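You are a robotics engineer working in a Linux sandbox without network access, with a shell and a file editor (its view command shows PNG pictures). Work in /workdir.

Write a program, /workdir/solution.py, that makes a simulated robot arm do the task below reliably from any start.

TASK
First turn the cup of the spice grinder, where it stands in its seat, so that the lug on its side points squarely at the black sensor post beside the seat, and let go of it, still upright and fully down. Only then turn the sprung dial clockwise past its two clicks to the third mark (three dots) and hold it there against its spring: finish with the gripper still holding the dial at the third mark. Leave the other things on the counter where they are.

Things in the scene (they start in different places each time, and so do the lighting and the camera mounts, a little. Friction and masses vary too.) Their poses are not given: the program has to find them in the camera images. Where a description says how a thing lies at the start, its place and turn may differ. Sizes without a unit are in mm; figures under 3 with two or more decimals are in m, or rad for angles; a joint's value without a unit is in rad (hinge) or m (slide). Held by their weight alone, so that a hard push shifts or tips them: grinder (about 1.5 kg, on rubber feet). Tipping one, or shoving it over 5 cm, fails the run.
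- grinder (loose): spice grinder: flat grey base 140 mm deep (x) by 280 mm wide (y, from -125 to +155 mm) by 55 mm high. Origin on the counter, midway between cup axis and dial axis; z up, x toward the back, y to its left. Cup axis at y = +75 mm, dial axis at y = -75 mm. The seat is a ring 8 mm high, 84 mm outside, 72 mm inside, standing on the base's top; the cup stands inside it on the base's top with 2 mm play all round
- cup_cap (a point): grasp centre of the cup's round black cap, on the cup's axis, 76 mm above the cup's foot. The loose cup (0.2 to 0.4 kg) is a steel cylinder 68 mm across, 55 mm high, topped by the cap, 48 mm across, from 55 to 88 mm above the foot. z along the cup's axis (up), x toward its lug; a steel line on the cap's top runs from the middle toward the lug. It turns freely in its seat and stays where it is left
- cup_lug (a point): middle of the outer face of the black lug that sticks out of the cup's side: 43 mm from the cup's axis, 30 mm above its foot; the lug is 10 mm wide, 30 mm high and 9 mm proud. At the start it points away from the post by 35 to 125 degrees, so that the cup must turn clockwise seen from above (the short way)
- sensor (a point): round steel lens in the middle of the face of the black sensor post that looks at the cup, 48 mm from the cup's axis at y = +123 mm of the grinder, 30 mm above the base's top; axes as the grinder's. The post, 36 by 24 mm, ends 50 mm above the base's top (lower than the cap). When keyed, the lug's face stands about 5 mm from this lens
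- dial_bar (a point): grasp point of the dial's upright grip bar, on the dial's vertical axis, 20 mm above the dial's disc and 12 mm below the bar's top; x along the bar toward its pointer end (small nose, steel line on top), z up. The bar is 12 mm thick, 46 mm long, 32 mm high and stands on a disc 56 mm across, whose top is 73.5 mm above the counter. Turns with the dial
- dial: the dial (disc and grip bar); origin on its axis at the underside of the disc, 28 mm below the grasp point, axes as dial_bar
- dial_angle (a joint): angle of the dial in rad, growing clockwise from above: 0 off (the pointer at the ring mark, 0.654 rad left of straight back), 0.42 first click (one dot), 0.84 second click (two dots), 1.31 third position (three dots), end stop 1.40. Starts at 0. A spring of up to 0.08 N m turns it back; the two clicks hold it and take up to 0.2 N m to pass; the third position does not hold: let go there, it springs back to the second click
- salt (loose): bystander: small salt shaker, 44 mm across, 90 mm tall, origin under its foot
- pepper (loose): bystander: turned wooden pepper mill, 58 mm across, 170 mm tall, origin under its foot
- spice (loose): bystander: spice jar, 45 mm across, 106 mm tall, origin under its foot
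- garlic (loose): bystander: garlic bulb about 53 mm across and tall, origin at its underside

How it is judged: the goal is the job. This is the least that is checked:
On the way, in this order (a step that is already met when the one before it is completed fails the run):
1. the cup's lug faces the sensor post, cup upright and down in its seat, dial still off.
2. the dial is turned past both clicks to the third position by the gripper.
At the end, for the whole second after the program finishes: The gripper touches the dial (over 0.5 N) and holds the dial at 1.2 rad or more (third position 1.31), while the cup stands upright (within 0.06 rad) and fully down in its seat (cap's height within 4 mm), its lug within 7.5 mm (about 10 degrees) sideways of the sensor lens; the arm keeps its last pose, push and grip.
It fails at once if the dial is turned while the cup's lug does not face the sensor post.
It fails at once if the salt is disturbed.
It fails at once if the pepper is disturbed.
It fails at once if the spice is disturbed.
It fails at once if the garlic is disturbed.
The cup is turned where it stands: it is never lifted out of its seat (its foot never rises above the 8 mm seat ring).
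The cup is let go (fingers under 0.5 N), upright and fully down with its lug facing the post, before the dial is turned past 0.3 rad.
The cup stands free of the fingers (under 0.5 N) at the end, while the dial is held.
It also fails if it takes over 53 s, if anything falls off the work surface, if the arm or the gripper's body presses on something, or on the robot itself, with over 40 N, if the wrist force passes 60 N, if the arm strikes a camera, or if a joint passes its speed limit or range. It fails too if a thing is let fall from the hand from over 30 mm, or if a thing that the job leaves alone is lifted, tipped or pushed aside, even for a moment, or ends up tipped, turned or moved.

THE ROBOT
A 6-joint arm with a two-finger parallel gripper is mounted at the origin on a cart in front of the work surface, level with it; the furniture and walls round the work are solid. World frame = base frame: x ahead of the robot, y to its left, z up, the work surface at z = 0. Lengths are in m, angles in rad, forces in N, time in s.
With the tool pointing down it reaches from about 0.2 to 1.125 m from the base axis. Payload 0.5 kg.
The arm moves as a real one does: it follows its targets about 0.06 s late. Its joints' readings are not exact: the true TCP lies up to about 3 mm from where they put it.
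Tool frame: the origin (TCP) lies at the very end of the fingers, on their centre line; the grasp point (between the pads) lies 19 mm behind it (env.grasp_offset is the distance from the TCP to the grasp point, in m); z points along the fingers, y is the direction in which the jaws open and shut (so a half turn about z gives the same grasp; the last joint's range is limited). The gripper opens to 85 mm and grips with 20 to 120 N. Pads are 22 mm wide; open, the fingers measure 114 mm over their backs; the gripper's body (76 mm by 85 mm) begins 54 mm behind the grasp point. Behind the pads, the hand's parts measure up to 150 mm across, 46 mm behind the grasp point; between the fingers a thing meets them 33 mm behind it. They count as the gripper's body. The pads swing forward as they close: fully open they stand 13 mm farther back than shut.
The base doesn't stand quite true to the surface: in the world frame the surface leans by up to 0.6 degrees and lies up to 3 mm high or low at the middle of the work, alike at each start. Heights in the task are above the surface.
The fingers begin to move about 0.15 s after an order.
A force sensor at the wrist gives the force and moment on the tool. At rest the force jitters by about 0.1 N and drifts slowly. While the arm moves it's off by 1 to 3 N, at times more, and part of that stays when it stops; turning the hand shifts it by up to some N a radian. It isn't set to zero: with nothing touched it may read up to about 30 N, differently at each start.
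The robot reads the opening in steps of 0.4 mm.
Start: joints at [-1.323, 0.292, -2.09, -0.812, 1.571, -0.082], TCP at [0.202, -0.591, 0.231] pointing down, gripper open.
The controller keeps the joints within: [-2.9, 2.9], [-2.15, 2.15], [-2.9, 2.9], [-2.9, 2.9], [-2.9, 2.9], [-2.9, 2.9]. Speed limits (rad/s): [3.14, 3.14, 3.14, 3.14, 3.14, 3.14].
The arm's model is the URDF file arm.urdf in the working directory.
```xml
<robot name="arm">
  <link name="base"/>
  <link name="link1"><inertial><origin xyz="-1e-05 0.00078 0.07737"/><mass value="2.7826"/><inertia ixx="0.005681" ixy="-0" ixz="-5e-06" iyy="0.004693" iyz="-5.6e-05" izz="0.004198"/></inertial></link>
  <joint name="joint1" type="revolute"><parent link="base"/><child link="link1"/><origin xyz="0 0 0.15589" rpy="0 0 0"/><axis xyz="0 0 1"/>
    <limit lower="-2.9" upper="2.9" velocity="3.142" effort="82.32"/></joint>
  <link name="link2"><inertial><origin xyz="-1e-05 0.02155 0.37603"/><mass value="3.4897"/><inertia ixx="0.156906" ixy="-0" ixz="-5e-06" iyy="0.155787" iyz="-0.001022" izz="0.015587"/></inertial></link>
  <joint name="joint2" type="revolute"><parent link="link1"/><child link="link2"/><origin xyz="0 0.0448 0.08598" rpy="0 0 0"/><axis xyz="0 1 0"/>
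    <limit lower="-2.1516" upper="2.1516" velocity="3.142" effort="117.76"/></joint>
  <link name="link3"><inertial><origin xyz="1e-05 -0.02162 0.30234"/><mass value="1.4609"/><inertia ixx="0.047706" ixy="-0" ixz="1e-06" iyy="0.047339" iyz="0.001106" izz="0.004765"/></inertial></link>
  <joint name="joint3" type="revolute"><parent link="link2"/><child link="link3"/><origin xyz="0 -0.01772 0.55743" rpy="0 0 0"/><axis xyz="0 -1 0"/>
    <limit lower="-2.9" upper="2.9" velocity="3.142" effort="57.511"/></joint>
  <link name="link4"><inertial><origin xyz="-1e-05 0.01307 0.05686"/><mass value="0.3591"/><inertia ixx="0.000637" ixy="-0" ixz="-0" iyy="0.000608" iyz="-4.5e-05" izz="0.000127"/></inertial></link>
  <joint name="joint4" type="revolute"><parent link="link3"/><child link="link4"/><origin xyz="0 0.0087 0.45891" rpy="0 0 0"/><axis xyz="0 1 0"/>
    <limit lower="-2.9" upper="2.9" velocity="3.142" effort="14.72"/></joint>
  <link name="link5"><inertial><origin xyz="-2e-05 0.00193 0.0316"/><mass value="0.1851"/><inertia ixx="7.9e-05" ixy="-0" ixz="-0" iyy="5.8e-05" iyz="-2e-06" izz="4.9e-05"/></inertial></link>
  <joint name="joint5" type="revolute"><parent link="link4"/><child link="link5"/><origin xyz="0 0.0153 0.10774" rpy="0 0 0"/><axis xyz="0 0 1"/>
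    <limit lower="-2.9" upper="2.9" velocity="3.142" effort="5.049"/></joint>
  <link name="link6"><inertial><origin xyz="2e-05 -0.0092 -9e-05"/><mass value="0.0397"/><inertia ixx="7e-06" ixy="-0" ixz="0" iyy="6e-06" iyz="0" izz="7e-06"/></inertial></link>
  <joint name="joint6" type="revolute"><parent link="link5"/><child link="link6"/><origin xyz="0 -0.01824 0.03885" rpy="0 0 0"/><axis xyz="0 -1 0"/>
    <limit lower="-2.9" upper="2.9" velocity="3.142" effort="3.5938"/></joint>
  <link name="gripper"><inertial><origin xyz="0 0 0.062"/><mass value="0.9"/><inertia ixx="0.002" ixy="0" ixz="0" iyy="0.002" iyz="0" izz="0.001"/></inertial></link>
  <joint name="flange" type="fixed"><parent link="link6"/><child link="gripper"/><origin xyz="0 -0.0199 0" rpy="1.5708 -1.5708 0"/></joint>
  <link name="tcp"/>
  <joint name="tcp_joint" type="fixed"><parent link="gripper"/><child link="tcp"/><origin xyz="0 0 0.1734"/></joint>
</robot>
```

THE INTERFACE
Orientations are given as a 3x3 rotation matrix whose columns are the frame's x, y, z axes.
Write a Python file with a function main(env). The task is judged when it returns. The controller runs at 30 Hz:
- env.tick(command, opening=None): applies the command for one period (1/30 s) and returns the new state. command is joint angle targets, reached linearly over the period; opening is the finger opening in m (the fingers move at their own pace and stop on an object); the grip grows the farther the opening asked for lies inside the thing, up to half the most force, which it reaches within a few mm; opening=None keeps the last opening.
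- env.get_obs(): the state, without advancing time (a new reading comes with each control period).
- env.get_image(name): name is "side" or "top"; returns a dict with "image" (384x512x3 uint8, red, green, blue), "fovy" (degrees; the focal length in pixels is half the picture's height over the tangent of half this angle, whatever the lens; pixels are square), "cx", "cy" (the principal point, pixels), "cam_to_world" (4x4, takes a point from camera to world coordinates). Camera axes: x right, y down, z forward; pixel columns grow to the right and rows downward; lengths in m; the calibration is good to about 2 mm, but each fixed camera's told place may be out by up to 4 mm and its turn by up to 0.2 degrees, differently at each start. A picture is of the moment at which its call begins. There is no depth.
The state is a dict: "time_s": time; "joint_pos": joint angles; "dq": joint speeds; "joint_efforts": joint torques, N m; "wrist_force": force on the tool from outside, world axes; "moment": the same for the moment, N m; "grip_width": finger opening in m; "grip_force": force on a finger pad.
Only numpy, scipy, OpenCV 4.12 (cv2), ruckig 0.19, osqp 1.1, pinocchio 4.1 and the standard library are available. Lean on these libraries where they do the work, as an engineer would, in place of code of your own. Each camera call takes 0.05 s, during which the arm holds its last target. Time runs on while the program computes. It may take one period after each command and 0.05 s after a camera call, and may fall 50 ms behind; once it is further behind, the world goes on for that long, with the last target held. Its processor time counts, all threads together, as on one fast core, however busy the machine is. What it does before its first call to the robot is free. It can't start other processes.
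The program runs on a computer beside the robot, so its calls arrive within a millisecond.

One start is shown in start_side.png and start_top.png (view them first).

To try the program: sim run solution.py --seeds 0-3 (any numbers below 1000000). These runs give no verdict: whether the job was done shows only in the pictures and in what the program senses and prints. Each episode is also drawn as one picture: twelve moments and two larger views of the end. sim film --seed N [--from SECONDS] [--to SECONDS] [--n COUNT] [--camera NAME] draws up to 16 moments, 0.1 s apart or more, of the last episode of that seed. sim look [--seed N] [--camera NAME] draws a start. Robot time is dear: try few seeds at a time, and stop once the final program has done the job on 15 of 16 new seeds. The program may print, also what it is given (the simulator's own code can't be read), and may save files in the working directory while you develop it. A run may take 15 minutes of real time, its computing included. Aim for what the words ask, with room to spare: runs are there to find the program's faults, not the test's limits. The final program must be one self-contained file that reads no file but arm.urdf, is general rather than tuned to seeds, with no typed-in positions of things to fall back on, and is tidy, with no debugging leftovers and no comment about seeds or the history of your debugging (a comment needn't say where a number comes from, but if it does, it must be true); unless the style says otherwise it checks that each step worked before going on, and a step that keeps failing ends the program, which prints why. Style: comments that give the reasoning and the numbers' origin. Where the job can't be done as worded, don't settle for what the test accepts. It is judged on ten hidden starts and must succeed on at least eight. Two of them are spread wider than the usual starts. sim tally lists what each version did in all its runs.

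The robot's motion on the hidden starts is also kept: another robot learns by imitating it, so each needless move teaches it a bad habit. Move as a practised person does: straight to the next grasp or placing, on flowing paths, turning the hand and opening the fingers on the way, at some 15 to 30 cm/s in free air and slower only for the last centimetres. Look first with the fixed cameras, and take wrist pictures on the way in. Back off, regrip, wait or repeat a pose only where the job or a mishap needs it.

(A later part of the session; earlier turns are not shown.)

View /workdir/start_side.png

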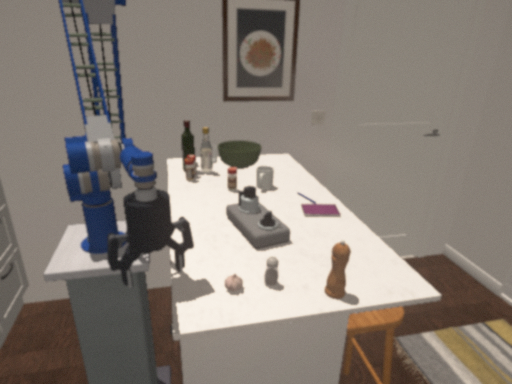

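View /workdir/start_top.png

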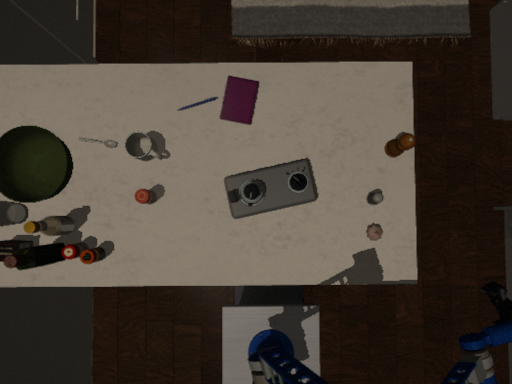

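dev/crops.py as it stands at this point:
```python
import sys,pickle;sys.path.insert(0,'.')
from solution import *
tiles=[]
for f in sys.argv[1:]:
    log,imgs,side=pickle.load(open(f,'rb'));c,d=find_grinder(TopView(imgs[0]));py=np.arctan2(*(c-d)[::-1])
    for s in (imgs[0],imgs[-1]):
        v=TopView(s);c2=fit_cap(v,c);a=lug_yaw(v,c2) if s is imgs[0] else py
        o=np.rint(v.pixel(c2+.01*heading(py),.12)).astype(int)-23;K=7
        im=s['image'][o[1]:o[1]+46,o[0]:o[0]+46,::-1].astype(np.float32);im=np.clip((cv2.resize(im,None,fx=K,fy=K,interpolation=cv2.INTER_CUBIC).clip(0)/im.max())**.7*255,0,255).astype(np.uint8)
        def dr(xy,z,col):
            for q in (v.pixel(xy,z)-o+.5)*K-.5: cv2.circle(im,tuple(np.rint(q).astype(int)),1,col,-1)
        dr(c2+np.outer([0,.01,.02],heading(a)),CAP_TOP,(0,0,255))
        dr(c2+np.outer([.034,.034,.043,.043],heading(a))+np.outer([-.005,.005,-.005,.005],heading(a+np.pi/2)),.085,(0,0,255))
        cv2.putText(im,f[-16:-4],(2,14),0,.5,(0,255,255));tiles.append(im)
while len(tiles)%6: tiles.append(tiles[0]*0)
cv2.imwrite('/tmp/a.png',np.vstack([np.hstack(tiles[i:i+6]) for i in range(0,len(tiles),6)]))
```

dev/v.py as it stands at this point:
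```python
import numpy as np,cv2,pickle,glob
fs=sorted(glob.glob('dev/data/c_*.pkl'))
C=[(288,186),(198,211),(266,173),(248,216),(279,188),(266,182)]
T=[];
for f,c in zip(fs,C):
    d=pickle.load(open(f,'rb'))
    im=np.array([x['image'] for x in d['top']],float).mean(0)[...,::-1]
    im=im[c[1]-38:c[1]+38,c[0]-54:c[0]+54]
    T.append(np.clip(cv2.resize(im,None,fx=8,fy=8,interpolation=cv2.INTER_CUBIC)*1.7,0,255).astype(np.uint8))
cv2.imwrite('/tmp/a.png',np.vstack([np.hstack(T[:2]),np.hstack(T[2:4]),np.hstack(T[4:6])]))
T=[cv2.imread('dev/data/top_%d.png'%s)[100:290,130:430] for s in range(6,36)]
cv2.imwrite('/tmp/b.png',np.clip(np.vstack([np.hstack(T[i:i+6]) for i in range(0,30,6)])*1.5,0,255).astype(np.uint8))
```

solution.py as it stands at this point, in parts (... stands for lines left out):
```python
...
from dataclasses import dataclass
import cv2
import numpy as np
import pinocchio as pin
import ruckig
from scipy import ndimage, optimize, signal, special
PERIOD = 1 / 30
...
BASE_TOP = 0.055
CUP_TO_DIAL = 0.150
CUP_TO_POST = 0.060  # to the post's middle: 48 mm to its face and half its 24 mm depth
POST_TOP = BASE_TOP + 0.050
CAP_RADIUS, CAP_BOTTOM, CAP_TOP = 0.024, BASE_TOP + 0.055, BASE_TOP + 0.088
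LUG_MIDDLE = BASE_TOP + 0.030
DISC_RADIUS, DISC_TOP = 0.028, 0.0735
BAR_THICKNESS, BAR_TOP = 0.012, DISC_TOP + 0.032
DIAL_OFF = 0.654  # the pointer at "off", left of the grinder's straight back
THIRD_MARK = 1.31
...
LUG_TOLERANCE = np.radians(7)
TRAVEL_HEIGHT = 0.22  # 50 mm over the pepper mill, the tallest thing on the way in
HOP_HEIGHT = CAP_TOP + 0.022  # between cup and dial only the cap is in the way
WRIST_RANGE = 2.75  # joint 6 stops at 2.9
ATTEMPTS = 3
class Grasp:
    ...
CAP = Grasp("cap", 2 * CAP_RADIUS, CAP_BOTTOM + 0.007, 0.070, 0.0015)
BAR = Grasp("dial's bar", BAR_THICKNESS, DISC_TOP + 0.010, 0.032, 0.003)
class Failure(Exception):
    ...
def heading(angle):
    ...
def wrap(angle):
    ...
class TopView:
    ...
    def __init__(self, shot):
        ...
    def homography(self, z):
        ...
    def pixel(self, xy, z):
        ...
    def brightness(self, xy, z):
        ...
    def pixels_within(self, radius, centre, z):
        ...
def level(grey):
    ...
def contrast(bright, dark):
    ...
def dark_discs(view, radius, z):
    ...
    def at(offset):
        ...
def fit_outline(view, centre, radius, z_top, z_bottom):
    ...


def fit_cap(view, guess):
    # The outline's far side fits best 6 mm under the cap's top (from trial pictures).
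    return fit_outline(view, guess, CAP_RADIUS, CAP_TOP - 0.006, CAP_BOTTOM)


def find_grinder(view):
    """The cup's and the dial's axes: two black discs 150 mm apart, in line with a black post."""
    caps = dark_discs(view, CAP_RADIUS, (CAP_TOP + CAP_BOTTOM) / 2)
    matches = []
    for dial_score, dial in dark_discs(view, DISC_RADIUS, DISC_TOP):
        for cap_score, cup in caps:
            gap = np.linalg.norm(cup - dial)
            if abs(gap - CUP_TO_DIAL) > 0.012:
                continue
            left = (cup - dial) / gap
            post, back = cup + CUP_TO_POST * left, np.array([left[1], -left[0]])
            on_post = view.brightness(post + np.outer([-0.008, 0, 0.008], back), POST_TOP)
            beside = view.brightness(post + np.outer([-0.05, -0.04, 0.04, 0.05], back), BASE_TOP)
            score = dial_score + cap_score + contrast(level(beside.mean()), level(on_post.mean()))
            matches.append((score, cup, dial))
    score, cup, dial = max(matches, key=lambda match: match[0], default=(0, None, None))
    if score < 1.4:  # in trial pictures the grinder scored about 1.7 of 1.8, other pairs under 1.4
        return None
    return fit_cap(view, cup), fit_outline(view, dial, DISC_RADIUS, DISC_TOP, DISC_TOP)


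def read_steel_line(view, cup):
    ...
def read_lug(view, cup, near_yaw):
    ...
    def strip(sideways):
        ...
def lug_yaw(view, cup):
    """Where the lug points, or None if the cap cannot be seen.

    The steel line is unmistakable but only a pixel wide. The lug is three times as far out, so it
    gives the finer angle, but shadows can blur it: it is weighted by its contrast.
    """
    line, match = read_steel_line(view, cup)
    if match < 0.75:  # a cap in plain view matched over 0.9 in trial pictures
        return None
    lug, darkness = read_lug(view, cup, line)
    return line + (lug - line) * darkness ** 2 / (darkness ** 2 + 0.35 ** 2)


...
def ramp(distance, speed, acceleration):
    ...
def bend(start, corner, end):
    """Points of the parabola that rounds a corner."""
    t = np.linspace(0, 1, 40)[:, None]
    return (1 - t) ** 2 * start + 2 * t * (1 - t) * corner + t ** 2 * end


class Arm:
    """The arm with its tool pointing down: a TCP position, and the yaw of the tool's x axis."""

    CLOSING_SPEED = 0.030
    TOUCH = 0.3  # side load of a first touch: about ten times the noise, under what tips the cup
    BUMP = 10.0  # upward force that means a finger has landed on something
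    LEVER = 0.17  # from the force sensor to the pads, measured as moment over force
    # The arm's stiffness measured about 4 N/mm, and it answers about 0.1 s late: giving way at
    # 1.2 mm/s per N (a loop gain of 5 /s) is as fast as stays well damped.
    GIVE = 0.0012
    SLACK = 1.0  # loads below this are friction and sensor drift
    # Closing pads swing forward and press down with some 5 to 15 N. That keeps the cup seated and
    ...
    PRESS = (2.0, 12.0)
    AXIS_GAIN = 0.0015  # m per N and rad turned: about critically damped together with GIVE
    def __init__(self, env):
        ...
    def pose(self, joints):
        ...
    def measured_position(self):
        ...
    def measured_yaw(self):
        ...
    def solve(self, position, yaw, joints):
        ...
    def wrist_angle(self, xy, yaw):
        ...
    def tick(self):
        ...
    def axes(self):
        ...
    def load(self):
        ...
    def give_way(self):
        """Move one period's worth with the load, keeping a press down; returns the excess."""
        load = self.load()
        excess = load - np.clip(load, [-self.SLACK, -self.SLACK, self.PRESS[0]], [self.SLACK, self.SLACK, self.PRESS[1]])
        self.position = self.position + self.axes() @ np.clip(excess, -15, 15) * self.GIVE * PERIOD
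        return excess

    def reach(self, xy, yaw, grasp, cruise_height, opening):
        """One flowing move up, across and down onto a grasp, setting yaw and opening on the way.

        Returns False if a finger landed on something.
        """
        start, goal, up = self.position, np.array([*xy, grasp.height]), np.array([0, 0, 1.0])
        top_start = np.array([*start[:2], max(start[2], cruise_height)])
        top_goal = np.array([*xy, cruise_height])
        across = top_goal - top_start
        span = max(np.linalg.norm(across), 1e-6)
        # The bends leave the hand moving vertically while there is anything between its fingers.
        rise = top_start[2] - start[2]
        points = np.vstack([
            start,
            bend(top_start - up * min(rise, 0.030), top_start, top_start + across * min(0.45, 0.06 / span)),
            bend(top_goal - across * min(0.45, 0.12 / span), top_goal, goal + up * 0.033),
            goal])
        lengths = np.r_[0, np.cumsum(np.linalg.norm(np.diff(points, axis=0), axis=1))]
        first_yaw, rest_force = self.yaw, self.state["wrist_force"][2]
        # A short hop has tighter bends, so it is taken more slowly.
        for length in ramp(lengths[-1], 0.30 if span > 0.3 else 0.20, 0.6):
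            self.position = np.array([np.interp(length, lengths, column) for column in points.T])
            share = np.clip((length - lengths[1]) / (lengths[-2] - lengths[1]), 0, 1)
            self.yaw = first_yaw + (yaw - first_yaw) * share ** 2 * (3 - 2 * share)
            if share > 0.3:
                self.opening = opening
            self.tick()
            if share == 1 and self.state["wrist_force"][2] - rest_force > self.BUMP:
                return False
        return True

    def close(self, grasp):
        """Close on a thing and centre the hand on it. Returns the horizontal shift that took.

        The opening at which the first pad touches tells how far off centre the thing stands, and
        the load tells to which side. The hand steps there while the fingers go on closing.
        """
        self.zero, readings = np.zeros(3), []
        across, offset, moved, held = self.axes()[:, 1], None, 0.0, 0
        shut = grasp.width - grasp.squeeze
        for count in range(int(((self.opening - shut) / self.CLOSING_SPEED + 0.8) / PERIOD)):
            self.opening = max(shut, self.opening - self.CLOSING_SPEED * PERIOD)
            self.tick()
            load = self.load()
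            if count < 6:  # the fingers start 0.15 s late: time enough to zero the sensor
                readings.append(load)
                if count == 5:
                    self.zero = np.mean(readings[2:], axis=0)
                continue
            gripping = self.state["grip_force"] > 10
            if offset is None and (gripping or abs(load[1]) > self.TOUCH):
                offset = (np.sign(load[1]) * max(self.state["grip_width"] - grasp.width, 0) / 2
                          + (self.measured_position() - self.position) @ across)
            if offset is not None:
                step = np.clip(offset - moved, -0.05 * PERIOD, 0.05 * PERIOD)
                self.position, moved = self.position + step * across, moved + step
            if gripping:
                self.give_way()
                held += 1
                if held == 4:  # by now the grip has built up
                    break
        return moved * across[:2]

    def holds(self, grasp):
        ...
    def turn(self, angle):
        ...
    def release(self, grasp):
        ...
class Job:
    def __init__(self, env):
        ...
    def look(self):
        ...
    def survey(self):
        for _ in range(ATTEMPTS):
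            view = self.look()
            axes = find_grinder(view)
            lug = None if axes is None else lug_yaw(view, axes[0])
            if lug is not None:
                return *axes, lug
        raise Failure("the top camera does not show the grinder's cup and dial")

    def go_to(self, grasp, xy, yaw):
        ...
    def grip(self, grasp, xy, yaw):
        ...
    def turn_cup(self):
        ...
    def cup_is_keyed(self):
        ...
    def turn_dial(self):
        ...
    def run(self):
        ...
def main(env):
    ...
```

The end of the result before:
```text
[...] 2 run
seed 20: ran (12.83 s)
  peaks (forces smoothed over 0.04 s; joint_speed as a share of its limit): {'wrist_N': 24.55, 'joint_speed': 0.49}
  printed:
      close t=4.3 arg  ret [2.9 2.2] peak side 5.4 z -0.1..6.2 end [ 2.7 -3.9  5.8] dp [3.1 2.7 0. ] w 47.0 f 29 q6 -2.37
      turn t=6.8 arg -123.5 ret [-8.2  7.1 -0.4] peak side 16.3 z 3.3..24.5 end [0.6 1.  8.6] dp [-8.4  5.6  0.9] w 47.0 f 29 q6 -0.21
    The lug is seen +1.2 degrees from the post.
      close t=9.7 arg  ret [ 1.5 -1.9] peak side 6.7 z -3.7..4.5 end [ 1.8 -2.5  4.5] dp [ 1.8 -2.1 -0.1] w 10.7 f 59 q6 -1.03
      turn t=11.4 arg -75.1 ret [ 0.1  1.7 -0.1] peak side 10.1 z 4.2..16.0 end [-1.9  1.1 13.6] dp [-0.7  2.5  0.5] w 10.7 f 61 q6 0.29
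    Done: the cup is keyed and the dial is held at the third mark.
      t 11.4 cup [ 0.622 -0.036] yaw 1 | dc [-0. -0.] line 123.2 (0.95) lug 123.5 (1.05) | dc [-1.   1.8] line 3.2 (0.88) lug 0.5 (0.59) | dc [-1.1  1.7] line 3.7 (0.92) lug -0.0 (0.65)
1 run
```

```bash
cd /workdir; python - <<'E'
s=open('solution.py').read()
def rep(a,b):
    global s
    assert s.count(a)==1,a
    s=s.replace(a,b)
rep('''            if offset is None and (gripping or abs(load[1]) > self.TOUCH):
''','''            touching = self.state["grip_force"] > 0.05 and abs(load[1]) > self.TOUCH
            if offset is None and (touching or gripping):
''')
rep("matched over 0.9 in trial pictures","matched over 0.8 in trial pictures")
rep("press down with some 5 to 15 N","press down, with up to 15 N measured")
rep('''    return line + (lug - line) * darkness ** 2 / (darkness ** 2 + 0.35 ** 2)
''','''    # The two count alike at a contrast of 0.35, about half that of a well lit lug.
    return line + (lug - line) * darkness ** 2 / (darkness ** 2 + 0.35 ** 2)
''')
rep('''        excess = load - np.clip(load, [-self.SLACK, -self.SLACK, self.PRESS[0]], [self.SLACK, self.SLACK, self.PRESS[1]])
''','''        least, most = np.transpose([(-self.SLACK, self.SLACK), (-self.SLACK, self.SLACK), self.PRESS])
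        excess = load - np.clip(load, least, most)
''')
rep('''    # Closing pads swing forward and press down, with up to 15 N measured. That keeps the cup seated and
    # the grinder in place, so the hand only rises or sinks when the press leaves this range.
''','''    # Closing pads swing forward and press down, with up to 15 N measured. That keeps the cup seated
    # and the grinder in place, so the hand only rises or sinks when the press leaves this range.
''')
rep("    CLOSING_SPEED = 0.030\n","    CLOSING_SPEED = 0.030  # 0.5 mm a period for each pad, so the first touch is caught early\n")
rep("        # A short hop has tighter bends, so it is taken more slowly.\n","        # 30 cm/s in free air; a short hop has tighter bends, so it is taken at 20.\n")
open('solution.py','w').write(s)
E
cat > dev/tv5.py <<'E'
import sys;sys.path.insert(0,'.')
exec(open('dev/tv.py').read().split('tiles=[]')[0])
src=open('solution.py').read().replace("    score, cup, dial = max(matches","    SC.append(sorted([m[0] for m in matches])[::-1][:2]+[0])\n    score, cup, dial = max(matches")
G={'SC':[],'__name__':'__main__'};exec(src,G)
for n,s in shots: G['find_grinder'](G['TopView'](s))
print(min(x[0] for x in G['SC']),np.mean([x[0] for x in G['SC']]),max(x[1] for x in G['SC']))
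E
python dev/tv5.py; sed -n '165,420p' solution.py
```

```text
1.6705219 1.7567673 1.2866597
            on_post = view.brightness(post + np.outer([-0.008, 0, 0.008], back), POST_TOP)
            beside = view.brightness(post + np.outer([-0.05, -0.04, 0.04, 0.05], back), BASE_TOP)
            score = dial_score + cap_score + contrast(level(beside.mean()), level(on_post.mean()))
            matches.append((score, cup, dial))
    score, cup, dial = max(matches, key=lambda match: match[0], default=(0, None, None))
    if score < 1.4:  # in trial pictures the grinder scored about 1.7 of 1.8, other pairs under 1.4
        return None
    return fit_cap(view, cup), fit_outline(view, dial, DISC_RADIUS, DISC_TOP, DISC_TOP)


def read_steel_line(view, cup):
    """Yaw of the line on the cap, and its correlation with a blurred line from the middle out."""
    offsets, grey = view.pixels_within(CAP_RADIUS - 0.0045, cup, CAP_TOP)
    yaws = np.radians(np.arange(0, 360, 0.5))
    along, across = heading(yaws) @ offsets.T, heading(yaws + np.pi / 2) @ offsets.T
    blur, start = 0.002, 0.003  # both fitted to trial pictures
    lines = np.exp(-0.5 * (across / blur) ** 2) * special.ndtr((along - start) / blur)
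    lines, grey = lines - lines.mean(axis=1, keepdims=True), grey - grey.mean()
    match = lines @ grey / (np.linalg.norm(lines, axis=1) * np.linalg.norm(grey) + 1e-9)
    return yaws[match.argmax()], match.max()


def read_lug(view, cup, near_yaw):
    """Yaw of the lug, as a dark patch 10 mm wide on the seat ring, and that patch's contrast."""
    yaws = near_yaw + np.radians(np.arange(-12, 12.1, 0.25))

    def strip(sideways):
        out, side = (grid.reshape(-1, 1) for grid in np.meshgrid(np.linspace(0.037, 0.042, 4), sideways))
        points = cup + heading(yaws)[:, None] * out + heading(yaws + np.pi / 2)[:, None] * side
        # The lug's side shows as well as its top, so the patch centres on its middle height.
        return level(view.brightness(points, LUG_MIDDLE)).mean(axis=1)

    flank = np.linspace(0.006, 0.009, 4)
    darkness = np.array([strip(flank), strip(-flank)]) - strip(np.linspace(-0.004, 0.004, 9))
    best = darkness.sum(axis=0).argmax()
    # The weaker flank counts, because the edge of a shadow has contrast on one side only.
    return yaws[best], max(darkness[:, best].min(), 0.0)


def lug_yaw(view, cup):
    """Where the lug points, or None if the cap cannot be seen.

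    The steel line is unmistakable but only a pixel wide. The lug is three times as far out, so it
    gives the finer angle, but shadows can blur it: it is weighted by its contrast.
    """
    line, match = read_steel_line(view, cup)
    if match < 0.75:  # a cap in plain view matched over 0.8 in trial pictures
        return None
    lug, darkness = read_lug(view, cup, line)
    # The two count alike at a contrast of 0.35, about half that of a well lit lug.
    return line + (lug - line) * darkness ** 2 / (darkness ** 2 + 0.35 ** 2)


# ---------------------------------------------------------------------------------------- moving

def ramp(distance, speed, acceleration):
    """Progress, period by period, of a jerk-limited move from rest to rest."""
    request, trajectory = ruckig.InputParameter(1), ruckig.Trajectory(1)
    request.current_position, request.target_position = [0.0], [float(distance)]
    request.max_velocity, request.max_acceleration = [speed], [acceleration]
    request.max_jerk = [6 * acceleration]
    ruckig.Ruckig(1).calculate(request, trajectory)
    times = np.arange(PERIOD, trajectory.duration + PERIOD, PERIOD)
    return [trajectory.at_time(min(t, trajectory.duration))[0][0] for t in times]


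def bend(start, corner, end):
    """Points of the parabola that rounds a corner."""
    t = np.linspace(0, 1, 40)[:, None]
    return (1 - t) ** 2 * start + 2 * t * (1 - t) * corner + t ** 2 * end


class Arm:
    """The arm with its tool pointing down: a TCP position, and the yaw of the tool's x axis."""

    CLOSING_SPEED = 0.030  # 0.5 mm a period for each pad, so the first touch is caught early
    TOUCH = 0.3  # side load of a first touch: about ten times the noise, under what tips the cup
    BUMP = 10.0  # upward force that means a finger has landed on something
    LEVER = 0.17  # from the force sensor to the pads, measured as moment over force
    # The arm's stiffness measured about 4 N/mm, and it answers about 0.1 s late: giving way at
    # 1.2 mm/s per N (a loop gain of 5 /s) is as fast as stays well damped.
    GIVE = 0.0012
    SLACK = 1.0  # loads below this are friction and sensor drift
    # Closing pads swing forward and press down, with up to 15 N measured. That keeps the cup seated
    # and the grinder in place, so the hand only rises or sinks when the press leaves this range.
    PRESS = (2.0, 12.0)
    AXIS_GAIN = 0.0015  # m per N and rad turned: about critically damped together with GIVE

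    def __init__(self, env):
        self.env = env
        self.model = pin.buildModelFromUrdf("arm.urdf")
        self.data = self.model.createData()
        self.tcp = self.model.getFrameId("tcp")
        self.state = env.get_obs()
        self.joints = np.array(self.state["joint_pos"])
        self.position = self.measured_position()
        self.yaw = self.measured_yaw()
        self.opening = None
        self.zero = np.zeros(3)

    def pose(self, joints):
        pin.framesForwardKinematics(self.model, self.data, np.asarray(joints))
        return self.data.oMf[self.tcp].copy()

    def measured_position(self):
        """Friction in the joints can leave this a few mm from the ordered position."""
        return self.pose(self.state["joint_pos"]).translation

    def measured_yaw(self):
        x_axis = self.pose(self.state["joint_pos"]).rotation[:, 0]
        return np.arctan2(x_axis[1], x_axis[0])

    def solve(self, position, yaw, joints):
        """Inverse kinematics by Newton steps from nearby joints."""
        c, s = heading(yaw)
        rotation = np.array([[c, s, 0], [s, -c, 0], [0, 0, -1]])
        for _ in range(4):
            pose = self.pose(joints)
            error = np.r_[position - pose.translation, pin.log3(rotation @ pose.rotation.T)]
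            jacobian = pin.computeFrameJacobian(self.model, self.data, joints, self.tcp, pin.LOCAL_WORLD_ALIGNED)
            joints = joints + np.linalg.solve(jacobian, error)
        return joints

    def wrist_angle(self, xy, yaw):
        """Joint 6 with the hand at xy and yaw. With the tool down it moves as minus the yaw."""
        joints = self.joints
        for position in np.linspace(self.position, [*xy, self.position[2]], 10):
            joints = self.solve(position, self.yaw, joints)
        return joints[5] - (yaw - self.yaw)

    def tick(self):
        """Send the present position, yaw and opening for one period."""
        self.joints = self.solve(self.position, self.yaw, self.joints)
        if np.any(self.joints < self.model.lowerPositionLimit) or np.any(self.joints > self.model.upperPositionLimit):
            raise Failure("the move would take a joint out of its range")
        self.state = self.env.tick(self.joints, self.opening)

    def axes(self):
        """Columns: along the pads, across the jaws, up."""
        return pin.rpy.rpyToMatrix(0.0, 0.0, self.yaw)

    def load(self):
        """Force on the pads, in axes().

        Side loads are taken from the moment: it measured four times less noisy than the force,
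        and its offset turns with the hand, so that one zero lasts through a turn.
        """
        moment = pin.rpy.rpyToMatrix(0.0, 0.0, -self.measured_yaw()) @ self.state["moment"]
        return np.array([-moment[1] / self.LEVER, moment[0] / self.LEVER, self.state["wrist_force"][2]]) - self.zero

    def give_way(self):
        """Move one period's worth with the load, keeping a press down; returns the excess."""
        load = self.load()
        least, most = np.transpose([(-self.SLACK, self.SLACK), (-self.SLACK, self.SLACK), self.PRESS])
        excess = load - np.clip(load, least, most)
        self.position = self.position + self.axes() @ np.clip(excess, -15, 15) * self.GIVE * PERIOD
        return excess

    def reach(self, xy, yaw, grasp, cruise_height, opening):
        """One flowing move up, across and down onto a grasp, setting yaw and opening on the way.

        Returns False if a finger landed on something.
        """
        start, goal, up = self.position, np.array([*xy, grasp.height]), np.array([0, 0, 1.0])
        top_start = np.array([*start[:2], max(start[2], cruise_height)])
        top_goal = np.array([*xy, cruise_height])
        across = top_goal - top_start
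        span = max(np.linalg.norm(across), 1e-6)
        # The bends leave the hand moving vertically while there is anything between its fingers.
        rise = top_start[2] - start[2]
        points = np.vstack([
            start,
            bend(top_start - up * min(rise, 0.030), top_start, top_start + across * min(0.45, 0.06 / span)),
            bend(top_goal - across * min(0.45, 0.12 / span), top_goal, goal + up * 0.033),
            goal])
        lengths = np.r_[0, np.cumsum(np.linalg.norm(np.diff(points, axis=0), axis=1))]
        first_yaw, rest_force = self.yaw, self.state["wrist_force"][2]
        # 30 cm/s in free air; a short hop has tighter bends, so it is taken at 20.
        for length in ramp(lengths[-1], 0.30 if span > 0.3 else 0.20, 0.6):
            self.position = np.array([np.interp(length, lengths, column) for column in points.T])
            share = np.clip((length - lengths[1]) / (lengths[-2] - lengths[1]), 0, 1)
            self.yaw = first_yaw + (yaw - first_yaw) * share ** 2 * (3 - 2 * share)
            if share > 0.3:
                self.opening = opening
            self.tick()
            if share == 1 and self.state["wrist_force"][2] - rest_force > self.BUMP:
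                return False
        return True

    def close(self, grasp):
        """Close on a thing and centre the hand on it. Returns the horizontal shift that took.

        The opening at which the first pad touches tells how far off centre the thing stands, and
        the load tells to which side. The hand steps there while the fingers go on closing.
        """
        self.zero, readings = np.zeros(3), []
        across, offset, moved, held = self.axes()[:, 1], None, 0.0, 0
        shut = grasp.width - grasp.squeeze
        for count in range(int(((self.opening - shut) / self.CLOSING_SPEED + 0.8) / PERIOD)):
            self.opening = max(shut, self.opening - self.CLOSING_SPEED * PERIOD)
            self.tick()
            load = self.load()
            if count < 6:  # the fingers start 0.15 s late: time enough to zero the sensor
                readings.append(load)
                if count == 5:
                    self.zero = np.mean(readings[2:], axis=0)
                continue
            gripping = self.state["grip_force"] > 10
            touching = self.state["grip_force"] > 0.05 and abs(load[1]) > self.TOUCH
            if offset is None and (touching or gripping):
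                offset = (np.sign(load[1]) * max(self.state["grip_width"] - grasp.width, 0) / 2
                          + (self.measured_position() - self.position) @ across)
            if offset is not None:
                step = np.clip(offset - moved, -0.05 * PERIOD, 0.05 * PERIOD)
                self.position, moved = self.position + step * across, moved + step
            if gripping:
                self.give_way()
                held += 1
                if held == 4:  # by now the grip has built up
                    break
        return moved * across[:2]

    def holds(self, grasp):
        """Both pads press, at the thing's width. A bar twisted between them would read wider."""
        return self.state["grip_force"] > 10 and -0.003 < self.state["grip_width"] - grasp.width < 0.001

    def turn(self, angle):
        """Turn the held thing about its own axis. Returns the twisting moments felt on the way.

        Closing centres the thing across the jaws but not along the pads. An axis that lies off
        along them shows as a load across the jaws as soon as the hand turns; the hand gives way to
        that load, and learns from it the point to swing about.
        """
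        first_yaw, axis_offset, twists = self.yaw, 0.0, []
        for turned in ramp(angle, 1.2, 3.0):
            step = first_yaw + turned - self.yaw
            self.position = self.position - axis_offset * step * self.axes()[:, 1]
            self.yaw += step
            self.tick()
            twists.append(self.state["moment"][2])
            axis_offset = np.clip(axis_offset - self.AXIS_GAIN * self.give_way()[1] * step, -0.010, 0.010)
            if np.linalg.norm(self.load()) > 45:  # short of the 60 N limit at the wrist
                raise Failure("something jams the turn")
        # While the wrist catches up, draw the order back to where the hand is: the servos would
        # otherwise creep on to it and push the grinder about.
        for _ in range(3):
            self.position = (self.position + self.measured_position()) / 2
            self.tick()
        if abs(wrap(self.measured_yaw() - self.yaw)) > 0.03:
            raise Failure("the wrist did not follow the turn")
        return np.array(twists)

    def release(self, grasp):
        """Open, and wait only until the pads are clear."""
        self.opening = max(self.opening, grasp.opening)
        for _ in range(30):
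```

```bash
cd /workdir; sed -i 's/(a loop gain of 5 \/s) is as fast as stays well damped\./(a loop gain of 5 \/s) is slow enough against that lag not to ring./' solution.py
cat > dev/kin.py <<'E'
import sys;sys.path.insert(0,'.')
from solution import *
class Env:
    def __init__(s): s.Q=[np.array([-1.323,0.292,-2.09,-0.812,1.571,-0.082])]
    def get_obs(s): return dict(joint_pos=s.Q[-1],wrist_force=np.array([0,0,5.]),moment=np.zeros(3),grip_width=.07,grip_force=0)
    def tick(s,q,w): s.Q.append(q.copy());return s.get_obs()
rng=np.random.default_rng(0);mx=np.zeros(6);sp=np.zeros(6)
Job.grip=lambda *a:None;Arm.holds=lambda *a:True
for i in range(200):
    o=rng.uniform([.36,-.22],[.75,.28]);y=np.radians(rng.uniform(-45,45))+np.pi/2;th=np.radians(rng.uniform(20,150))
    Job.survey=lambda s:(o+.075*heading(y),o-.075*heading(y),y+th)
    e=Env();j=Job(e);j.turn_cup();j.go_to(BAR,j.dial,j.bar_yaw);j.arm.turn(-1.31)
    Q=np.array(e.Q);mx=np.maximum(mx,abs(Q).max(0));sp=np.maximum(sp,abs(np.diff(Q,axis=0)).max(0)*30)
print(mx.round(2),sp.round(2))
E
python dev/kin.py
```

```text
[1.32 0.74 2.82 1.67 1.57 2.75] [1.09 0.98 0.52 1.29 0.01 2.48]
```

```bash
cd /workdir; sim run solution.py --seeds 1000-1007
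```

```text
seed 1000: ran (12.47 s)
  peaks (forces smoothed over 0.04 s; joint_speed as a share of its limit): {'wrist_N': 11.61, 'joint_speed': 0.42}
  printed:
    The lug is seen +0.4 degrees from the post.
    Done: the cup is keyed and the dial is held at the third mark.
seed 1001: ran (11.1 s)
  peaks (forces smoothed over 0.04 s; joint_speed as a share of its limit): {'wrist_N': 7.15, 'joint_speed': 0.69}
  printed:
    The lug is seen +1.4 degrees from the post.
    Done: the cup is keyed and the dial is held at the third mark.
seed 1002: ran (11.37 s)
  peaks (forces smoothed over 0.04 s; joint_speed as a share of its limit): {'wrist_N': 9.22, 'joint_speed': 0.54}
  printed:
    The lug is seen -0.1 degrees from the post.
    Done: the cup is keyed and the dial is held at the third mark.
seed 1003: ran (12.2 s)
  peaks (forces smoothed over 0.04 s; joint_speed as a share of its limit): {'wrist_N': 15.96, 'joint_speed': 0.53}
  printed:
    The lug is seen +1.3 degrees from the post.
    Done: the cup is keyed and the dial is held at the third mark.
seed 1004: ran (12.47 s)
  peaks (forces smoothed over 0.04 s; joint_speed as a share of its limit): {'wrist_N': 26.87, 'joint_speed': 0.39}
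  printed:
    The lug is seen -2.3 degrees from the post.
    Done: the cup is keyed and the dial is held at the third mark.
seed 1005: ran (12.63 s)
  peaks (forces smoothed over 0.04 s; joint_speed as a share of its limit): {'wrist_N': 17.11, 'joint_speed': 0.38}
  printed:
    The lug is seen -6.1 degrees from the post.
    Done: the cup is keyed and the dial is held at the third mark.
seed 1006: ran (12.37 s)
  peaks (forces smoothed over 0.04 s; joint_speed as a share of its limit): {'wrist_N': 9.46, 'joint_speed': 0.38}
  printed:
    The lug is seen -1.8 degrees from the post.
    Done: the cup is keyed and the dial is held at the third mark.
seed 1007: ran (11.8 s)
  peaks (forces smoothed over 0.04 s; joint_speed as a share of its limit): {'wrist_N': 11.63, 'joint_speed': 0.41}
  printed:
    The lug is seen -2.0 degrees from the post.
    Done: the cup is keyed and the dial is held at the third mark.
seed 1000 drawn, picture: /workdir/pics/film_28_1000.png
seed 1001 drawn, picture: /workdir/pics/film_28_1001.png
seed 1002 drawn, picture: /workdir/pics/film_28_1002.png
seed 1003 drawn, picture: /workdir/pics/film_28_1003.png
seed 1004 drawn, picture: /workdir/pics/film_28_1004.png
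seed 1005 drawn, picture: /workdir/pics/film_28_1005.png
seed 1006 drawn, picture: /workdir/pics/film_28_1006.png
seed 1007 drawn, picture: /workdir/pics/film_28_1007.png
8 run
```

```bash
cd /workdir; cat > dev/ends.py <<'E'
import cv2,sys,numpy as np
T=[]
for f in sys.argv[1:]:
    im=cv2.imread(f)[675:,:600];g=cv2.cvtColor(im,cv2.COLOR_BGR2GRAY)
    # centre the crop on the blackest blob left of the hand on the counter
    k=cv2.GaussianBlur(g.astype(np.float32),(0,0),22);r=k[150:290,170:380];y,x=np.unravel_index(r.argmin(),r.shape);y+=150;x+=170
    c=cv2.resize(im[y-55:y+45,x-75:x+50],None,fx=4,fy=4,interpolation=cv2.INTER_CUBIC);c=(255*(c/255.)**.7).astype(np.uint8)
    cv2.putText(c,f[-8:-4],(4,20),0,.7,(0,0,255),2);T.append(c)
cv2.imwrite('/tmp/a.png',np.vstack([np.hstack(T[i:i+4]) for i in range(0,len(T),4)]))
E
python dev/ends.py pics/film_28_100*; sim film --seed 1005 --camera top --from 0 --to 12.6 --n 4
```

View /tmp/a.png

```text
picture: /workdir/pics/part_0_1005.png
```

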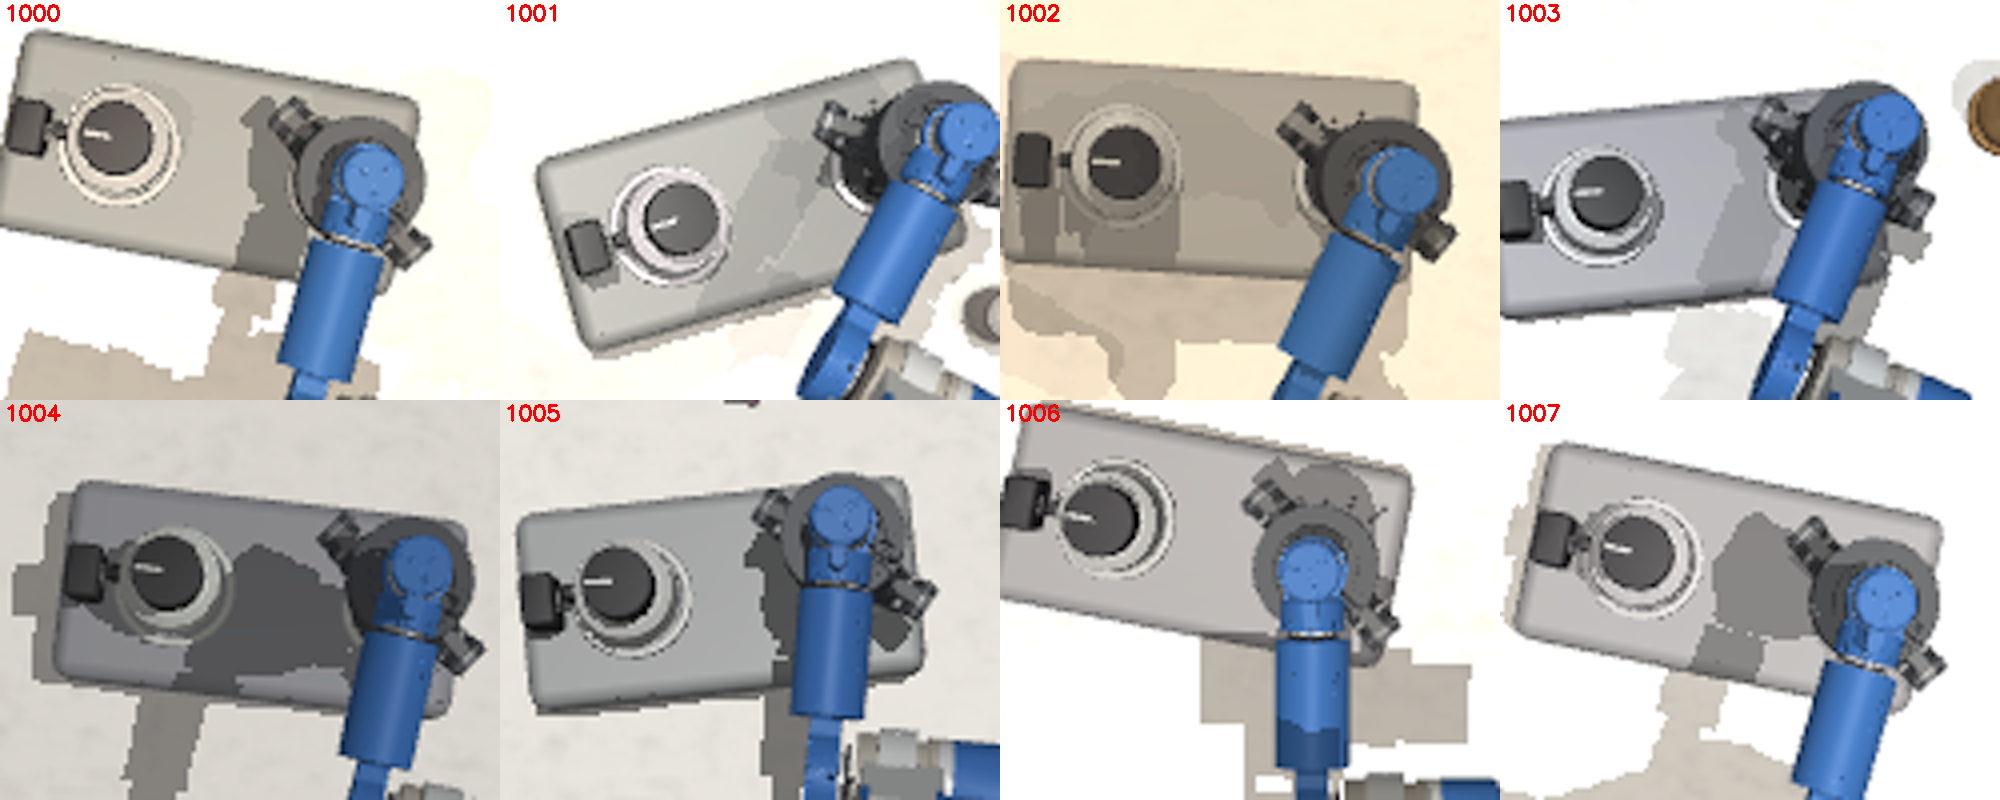

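```bash
cd /workdir; cat solution.py dev/wrap_tail.py > dev/logged.py; mkdir -p dev/old; mv dev/data/r_* dev/old/; sim run dev/logged.py --seeds 1005 | grep -v drawn; python dev/crops.py dev/data/r_* dev/old/r_0.597* dev/old/r_0.626*
```

View /tmp/a.png

```text
seed 1005: ran (12.73 s)
  peaks (forces smoothed over 0.04 s; joint_speed as a share of its limit): {'wrist_N': 17.11, 'joint_speed': 0.38}
  printed:
      close t=4.8 arg  ret [4.5 4.1] peak side 1.6 z -0.7..2.5 end [0.7 1.3 2.5] dp [4.4 4.1 0. ] w 47.0 f 29 q6 -2.16
      turn t=6.7 arg -83.9 ret [-3.5  1.1 -0.1] peak side 12.8 z -0.5..16.8 end [-7.   2.5  8.2] dp [-4.4 -1.2 -0.6] w 47.0 f 30 q6 -0.69
    The lug is seen -6.1 degrees from the post.
      close t=9.6 arg  ret [ 0.  -0.1] peak side 4.7 z -0.2..6.2 end [-2.6  3.7  6.2] dp [-0.3  0.1  0. ] w 10.7 f 59 q6 -0.83
      turn t=11.3 arg -75.1 ret [-0.3  1.3  0. ] peak side 4.4 z 3.3..7.5 end [ 0.6 -1.8  3.3] dp [-0.2  1.5  0.1] w 10.7 f 59 q6 0.48
    Done: the cup is keyed and the dial is held at the third mark.
      t 11.3 cup [0.596 0.145] yaw 5 | dc [ 0. -0.] line 86.2 (0.91) lug 83.7 (1.11) | dc [-0.1 -0. ] line -7.3 (0.96) lug -4.0 (0.26) | dc [-0.1 -0.1] line -7.3 (0.95) lug -3.0 (0.52)
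1 run
```

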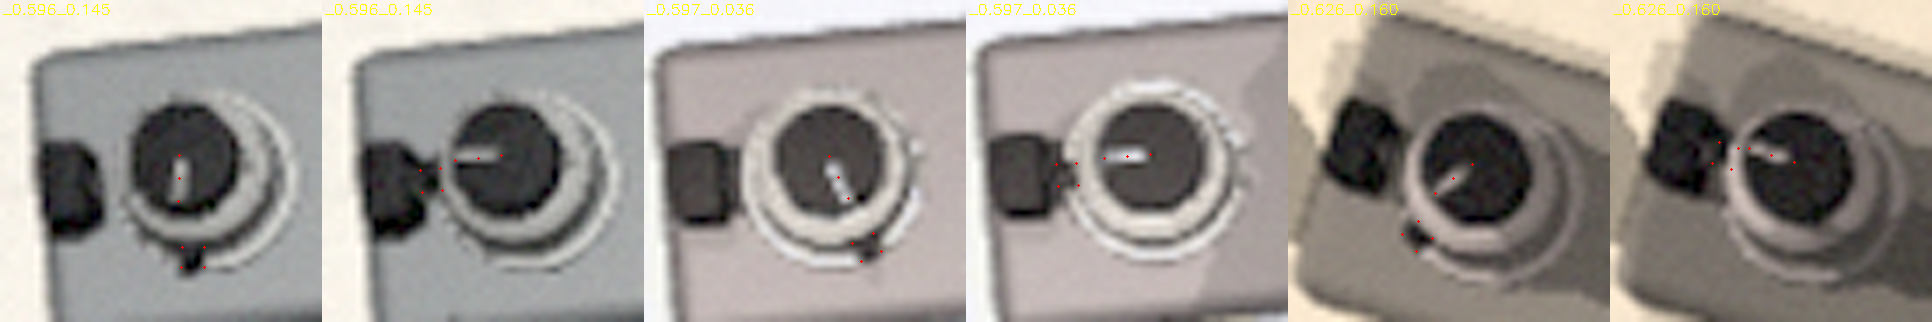

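```bash
cd /workdir; cat > dev/tv6.py <<'E'
import sys;sys.path.insert(0,'.')
exec(open('dev/tv.py').read().split('tiles=[]')[0])
import solution as S
for f in glob.glob('dev/old/r_*')+glob.glob('dev/data/r_*'): shots.append((f[-15:-4],pickle.load(open(f,'rb'))[1][0]))
V=[S.TopView(s) for _,s in shots];L=[S.find_grinder(v) for v in V]
np.set_printoptions(precision=2,suppress=True,linewidth=150)
def freeline(v,c,a):
    off,g=v.pixels_within(0.0195,c,CAP_TOP)
    def res(x):
        al=off@heading(x[0]);ac=(off-.012*heading(a))@heading(x[0]+np.pi/2)-x[1]*1e-3
        m=np.exp(-.5*(ac/.002)**2)*special.ndtr((al-x[2]*1e-3)/.002)
        A=np.c_[m,np.ones(len(m))];return A@np.linalg.lstsq(A,g,rcond=None)[0]-g
    return optimize.least_squares(res,[a,0,3]).x
def reg(name,y,*X):
    A=np.column_stack([*X,np.ones(len(y))]);b=np.linalg.lstsq(A,y,rcond=None)[0];s=np.std(y-A@b);print('   %-22s'%name,b,'+-',s*np.sqrt(np.diag(np.linalg.inv(A.T@A))),'res %.2f'%s)
for zt,zb in[(.143,.110),(.137,.110),(.143,.116)]:
    R=[]
    for v,(c,d) in zip(V,L):
        c=S.fit_outline(v,c,.024,zt,zb);a,_=S.read_steel_line(v,c);b,k=S.read_lug(v,c,a);x=freeline(v,c,a);par=(c-v.eye)/1.27
        R.append([np.degrees(b-a),np.degrees(x[0]-a),np.degrees(x[0]-b),x[2],par@heading(a+np.pi/2),par@heading(a),np.linalg.norm(c-d)*1e3,par@(c-d)/.15,k,*heading(a)])
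    R=np.array(R);print(zt,zb)
    reg('lug-line ~ lat',R[:,0],R[:,4]);reg('dir-line ~ lat',R[:,1],R[:,4]);reg('dir-lug ~ lat',R[:,2],R[:,4]);reg('start ~ along',R[:,3],R[:,5]);reg('gap ~ par',R[:,6],R[:,7])
    reg('lug-line ~ lat,cos,sin',R[:,0],R[:,4],R[:,9],R[:,10])
    m=np.r_[0:6,36:len(R)];reg('gap ~ par (calib)',R[m,6],R[m,7])
E
python dev/tv6.py
```

```text
0.143 0.11
   lug-line ~ lat         [-16.12   0.65] +- [5.04 0.51] res 2.61
   dir-line ~ lat         [-9.63  0.45] +- [6.11 0.62] res 3.17
   dir-lug ~ lat          [ 6.49 -0.2 ] +- [4.96 0.5 ] res 2.57
   start ~ along          [4.03 2.77] +- [2.33 0.17] res 0.89
   gap ~ par              [  5.82 149.4 ] +- [3.79 0.34] res 1.65
   lug-line ~ lat,cos,sin [-8.24 -2.67  2.27 -1.55] +- [6.71 2.88 1.35 2.41] res 2.52
   gap ~ par (calib)      [  6.08 149.81] +- [2.85 0.27] res 0.65
0.137 0.11
   lug-line ~ lat         [-4.89  0.74] +- [5.29 0.53] res 2.72
   dir-line ~ lat         [6.28 0.46] +- [6.6  0.67] res 3.39
   dir-lug ~ lat          [11.16 -0.28] +- [5.21 0.53] res 2.68
   start ~ along          [0.28 2.75] +- [2.33 0.18] res 0.89
   gap ~ par              [  9.49 149.39] +- [3.8  0.34] res 1.66
   lug-line ~ lat,cos,sin [ 4.88 -3.66  2.94 -2.3 ] +- [6.72 3.11 1.38 2.62] res 2.57
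   gap ~ par (calib)      [  9.83 149.86] +- [3.17 0.3 ] res 0.72
0.143 0.116
   lug-line ~ lat         [-22.22   0.62] +- [5.11 0.52] res 2.65
   dir-line ~ lat         [-18.7    0.47] +- [6.44 0.65] res 3.33
   dir-lug ~ lat          [ 3.51 -0.15] +- [4.93 0.5 ] res 2.55
   start ~ along          [6.47 2.74] +- [2.32 0.17] res 0.91
   gap ~ par              [  3.85 149.39] +- [3.85 0.34] res 1.67
   lug-line ~ lat,cos,sin [-13.49  -2.46   2.41  -1.4 ] +- [6.83 2.78 1.35 2.32] res 2.54
   gap ~ par (calib)      [  4.51 149.86] +- [3.41 0.32] res 0.77
```

```bash
cd /workdir; cat > dev/tv7.py <<'E'
import sys,glob,pickle;sys.path.insert(0,'.')
from solution import *
for f in glob.glob('dev/old/r_*')+glob.glob('dev/data/r_*'):
    log,ims,_=pickle.load(open(f,'rb'));v=TopView(ims[0]);c,d=find_grinder(v);py=np.arctan2(*(c-d)[::-1])
    i=[l['tag'] for l in log].index('turn');j=[l['tag'] for l in log].index('release');turn=log[i-1]['ym']-log[j]['ym']
    v2=TopView(ims[1]);print(f[-16:-4],'predicted %.1f seen %.1f'%(np.degrees(lug_yaw(v,c)-py-turn),np.degrees(wrap(lug_yaw(v2,fit_cap(v2,c))-py))))
E
python dev/tv7.py; python - <<'E'
s=open('solution.py').read()
def rep(a,b):
    global s
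    assert s.count(a)==1,a
    s=s.replace(a,b)
rep("fits best 6 mm under the cap's top (from trial pictures).","lies about 3 mm under the cap's top (fitted to trial pictures).")
rep("CAP_TOP - 0.006","CAP_TOP - 0.003")
rep('''        # The lug's side shows as well as its top, so the patch centres on its middle height.
        return level(view.brightness(points, LUG_MIDDLE)).mean(axis=1)''','''        # The lug's side shows as well as its top: the patch centres about 6 mm under the lug's
        # middle (fitted to trial pictures).
        return level(view.brightness(points, LUG_MIDDLE - 0.006)).mean(axis=1)''')
open('solution.py','w').write(s)
E
echo; python dev/tv7.py; sed -i 's/for zt,zb in.*/for zt,zb in[(.140,.110)]:/' dev/tv6.py; python dev/tv6.py
```

```text
_0.626_0.160 predicted 15.0 seen 16.4
0.622_-0.036 predicted -0.0 seen 1.2
_0.597_0.036 predicted 0.1 seen -0.5
_0.596_0.145 predicted 0.2 seen -6.1

_0.626_0.160 predicted 13.1 seen 15.4
0.622_-0.036 predicted 0.9 seen -0.7
_0.597_0.036 predicted 0.3 seen -1.8
_0.596_0.145 predicted -0.8 seen -5.9
0.14 0.11
   lug-line ~ lat         [-2.86  0.65] +- [5.03 0.51] res 2.60
   dir-line ~ lat         [-1.46  0.48] +- [6.11 0.62] res 3.15
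   dir-lug ~ lat          [ 1.4  -0.17] +- [4.98 0.5 ] res 2.57
   start ~ along          [2.05 2.76] +- [2.32 0.17] res 0.89
   gap ~ par              [  7.86 149.37] +- [3.8  0.34] res 1.65
   lug-line ~ lat,cos,sin [ 5.14 -2.8   2.35 -1.67] +- [6.6  2.95 1.35 2.49] res 2.50
   gap ~ par (calib)      [  7.7  149.81] +- [2.83 0.27] res 0.64
```

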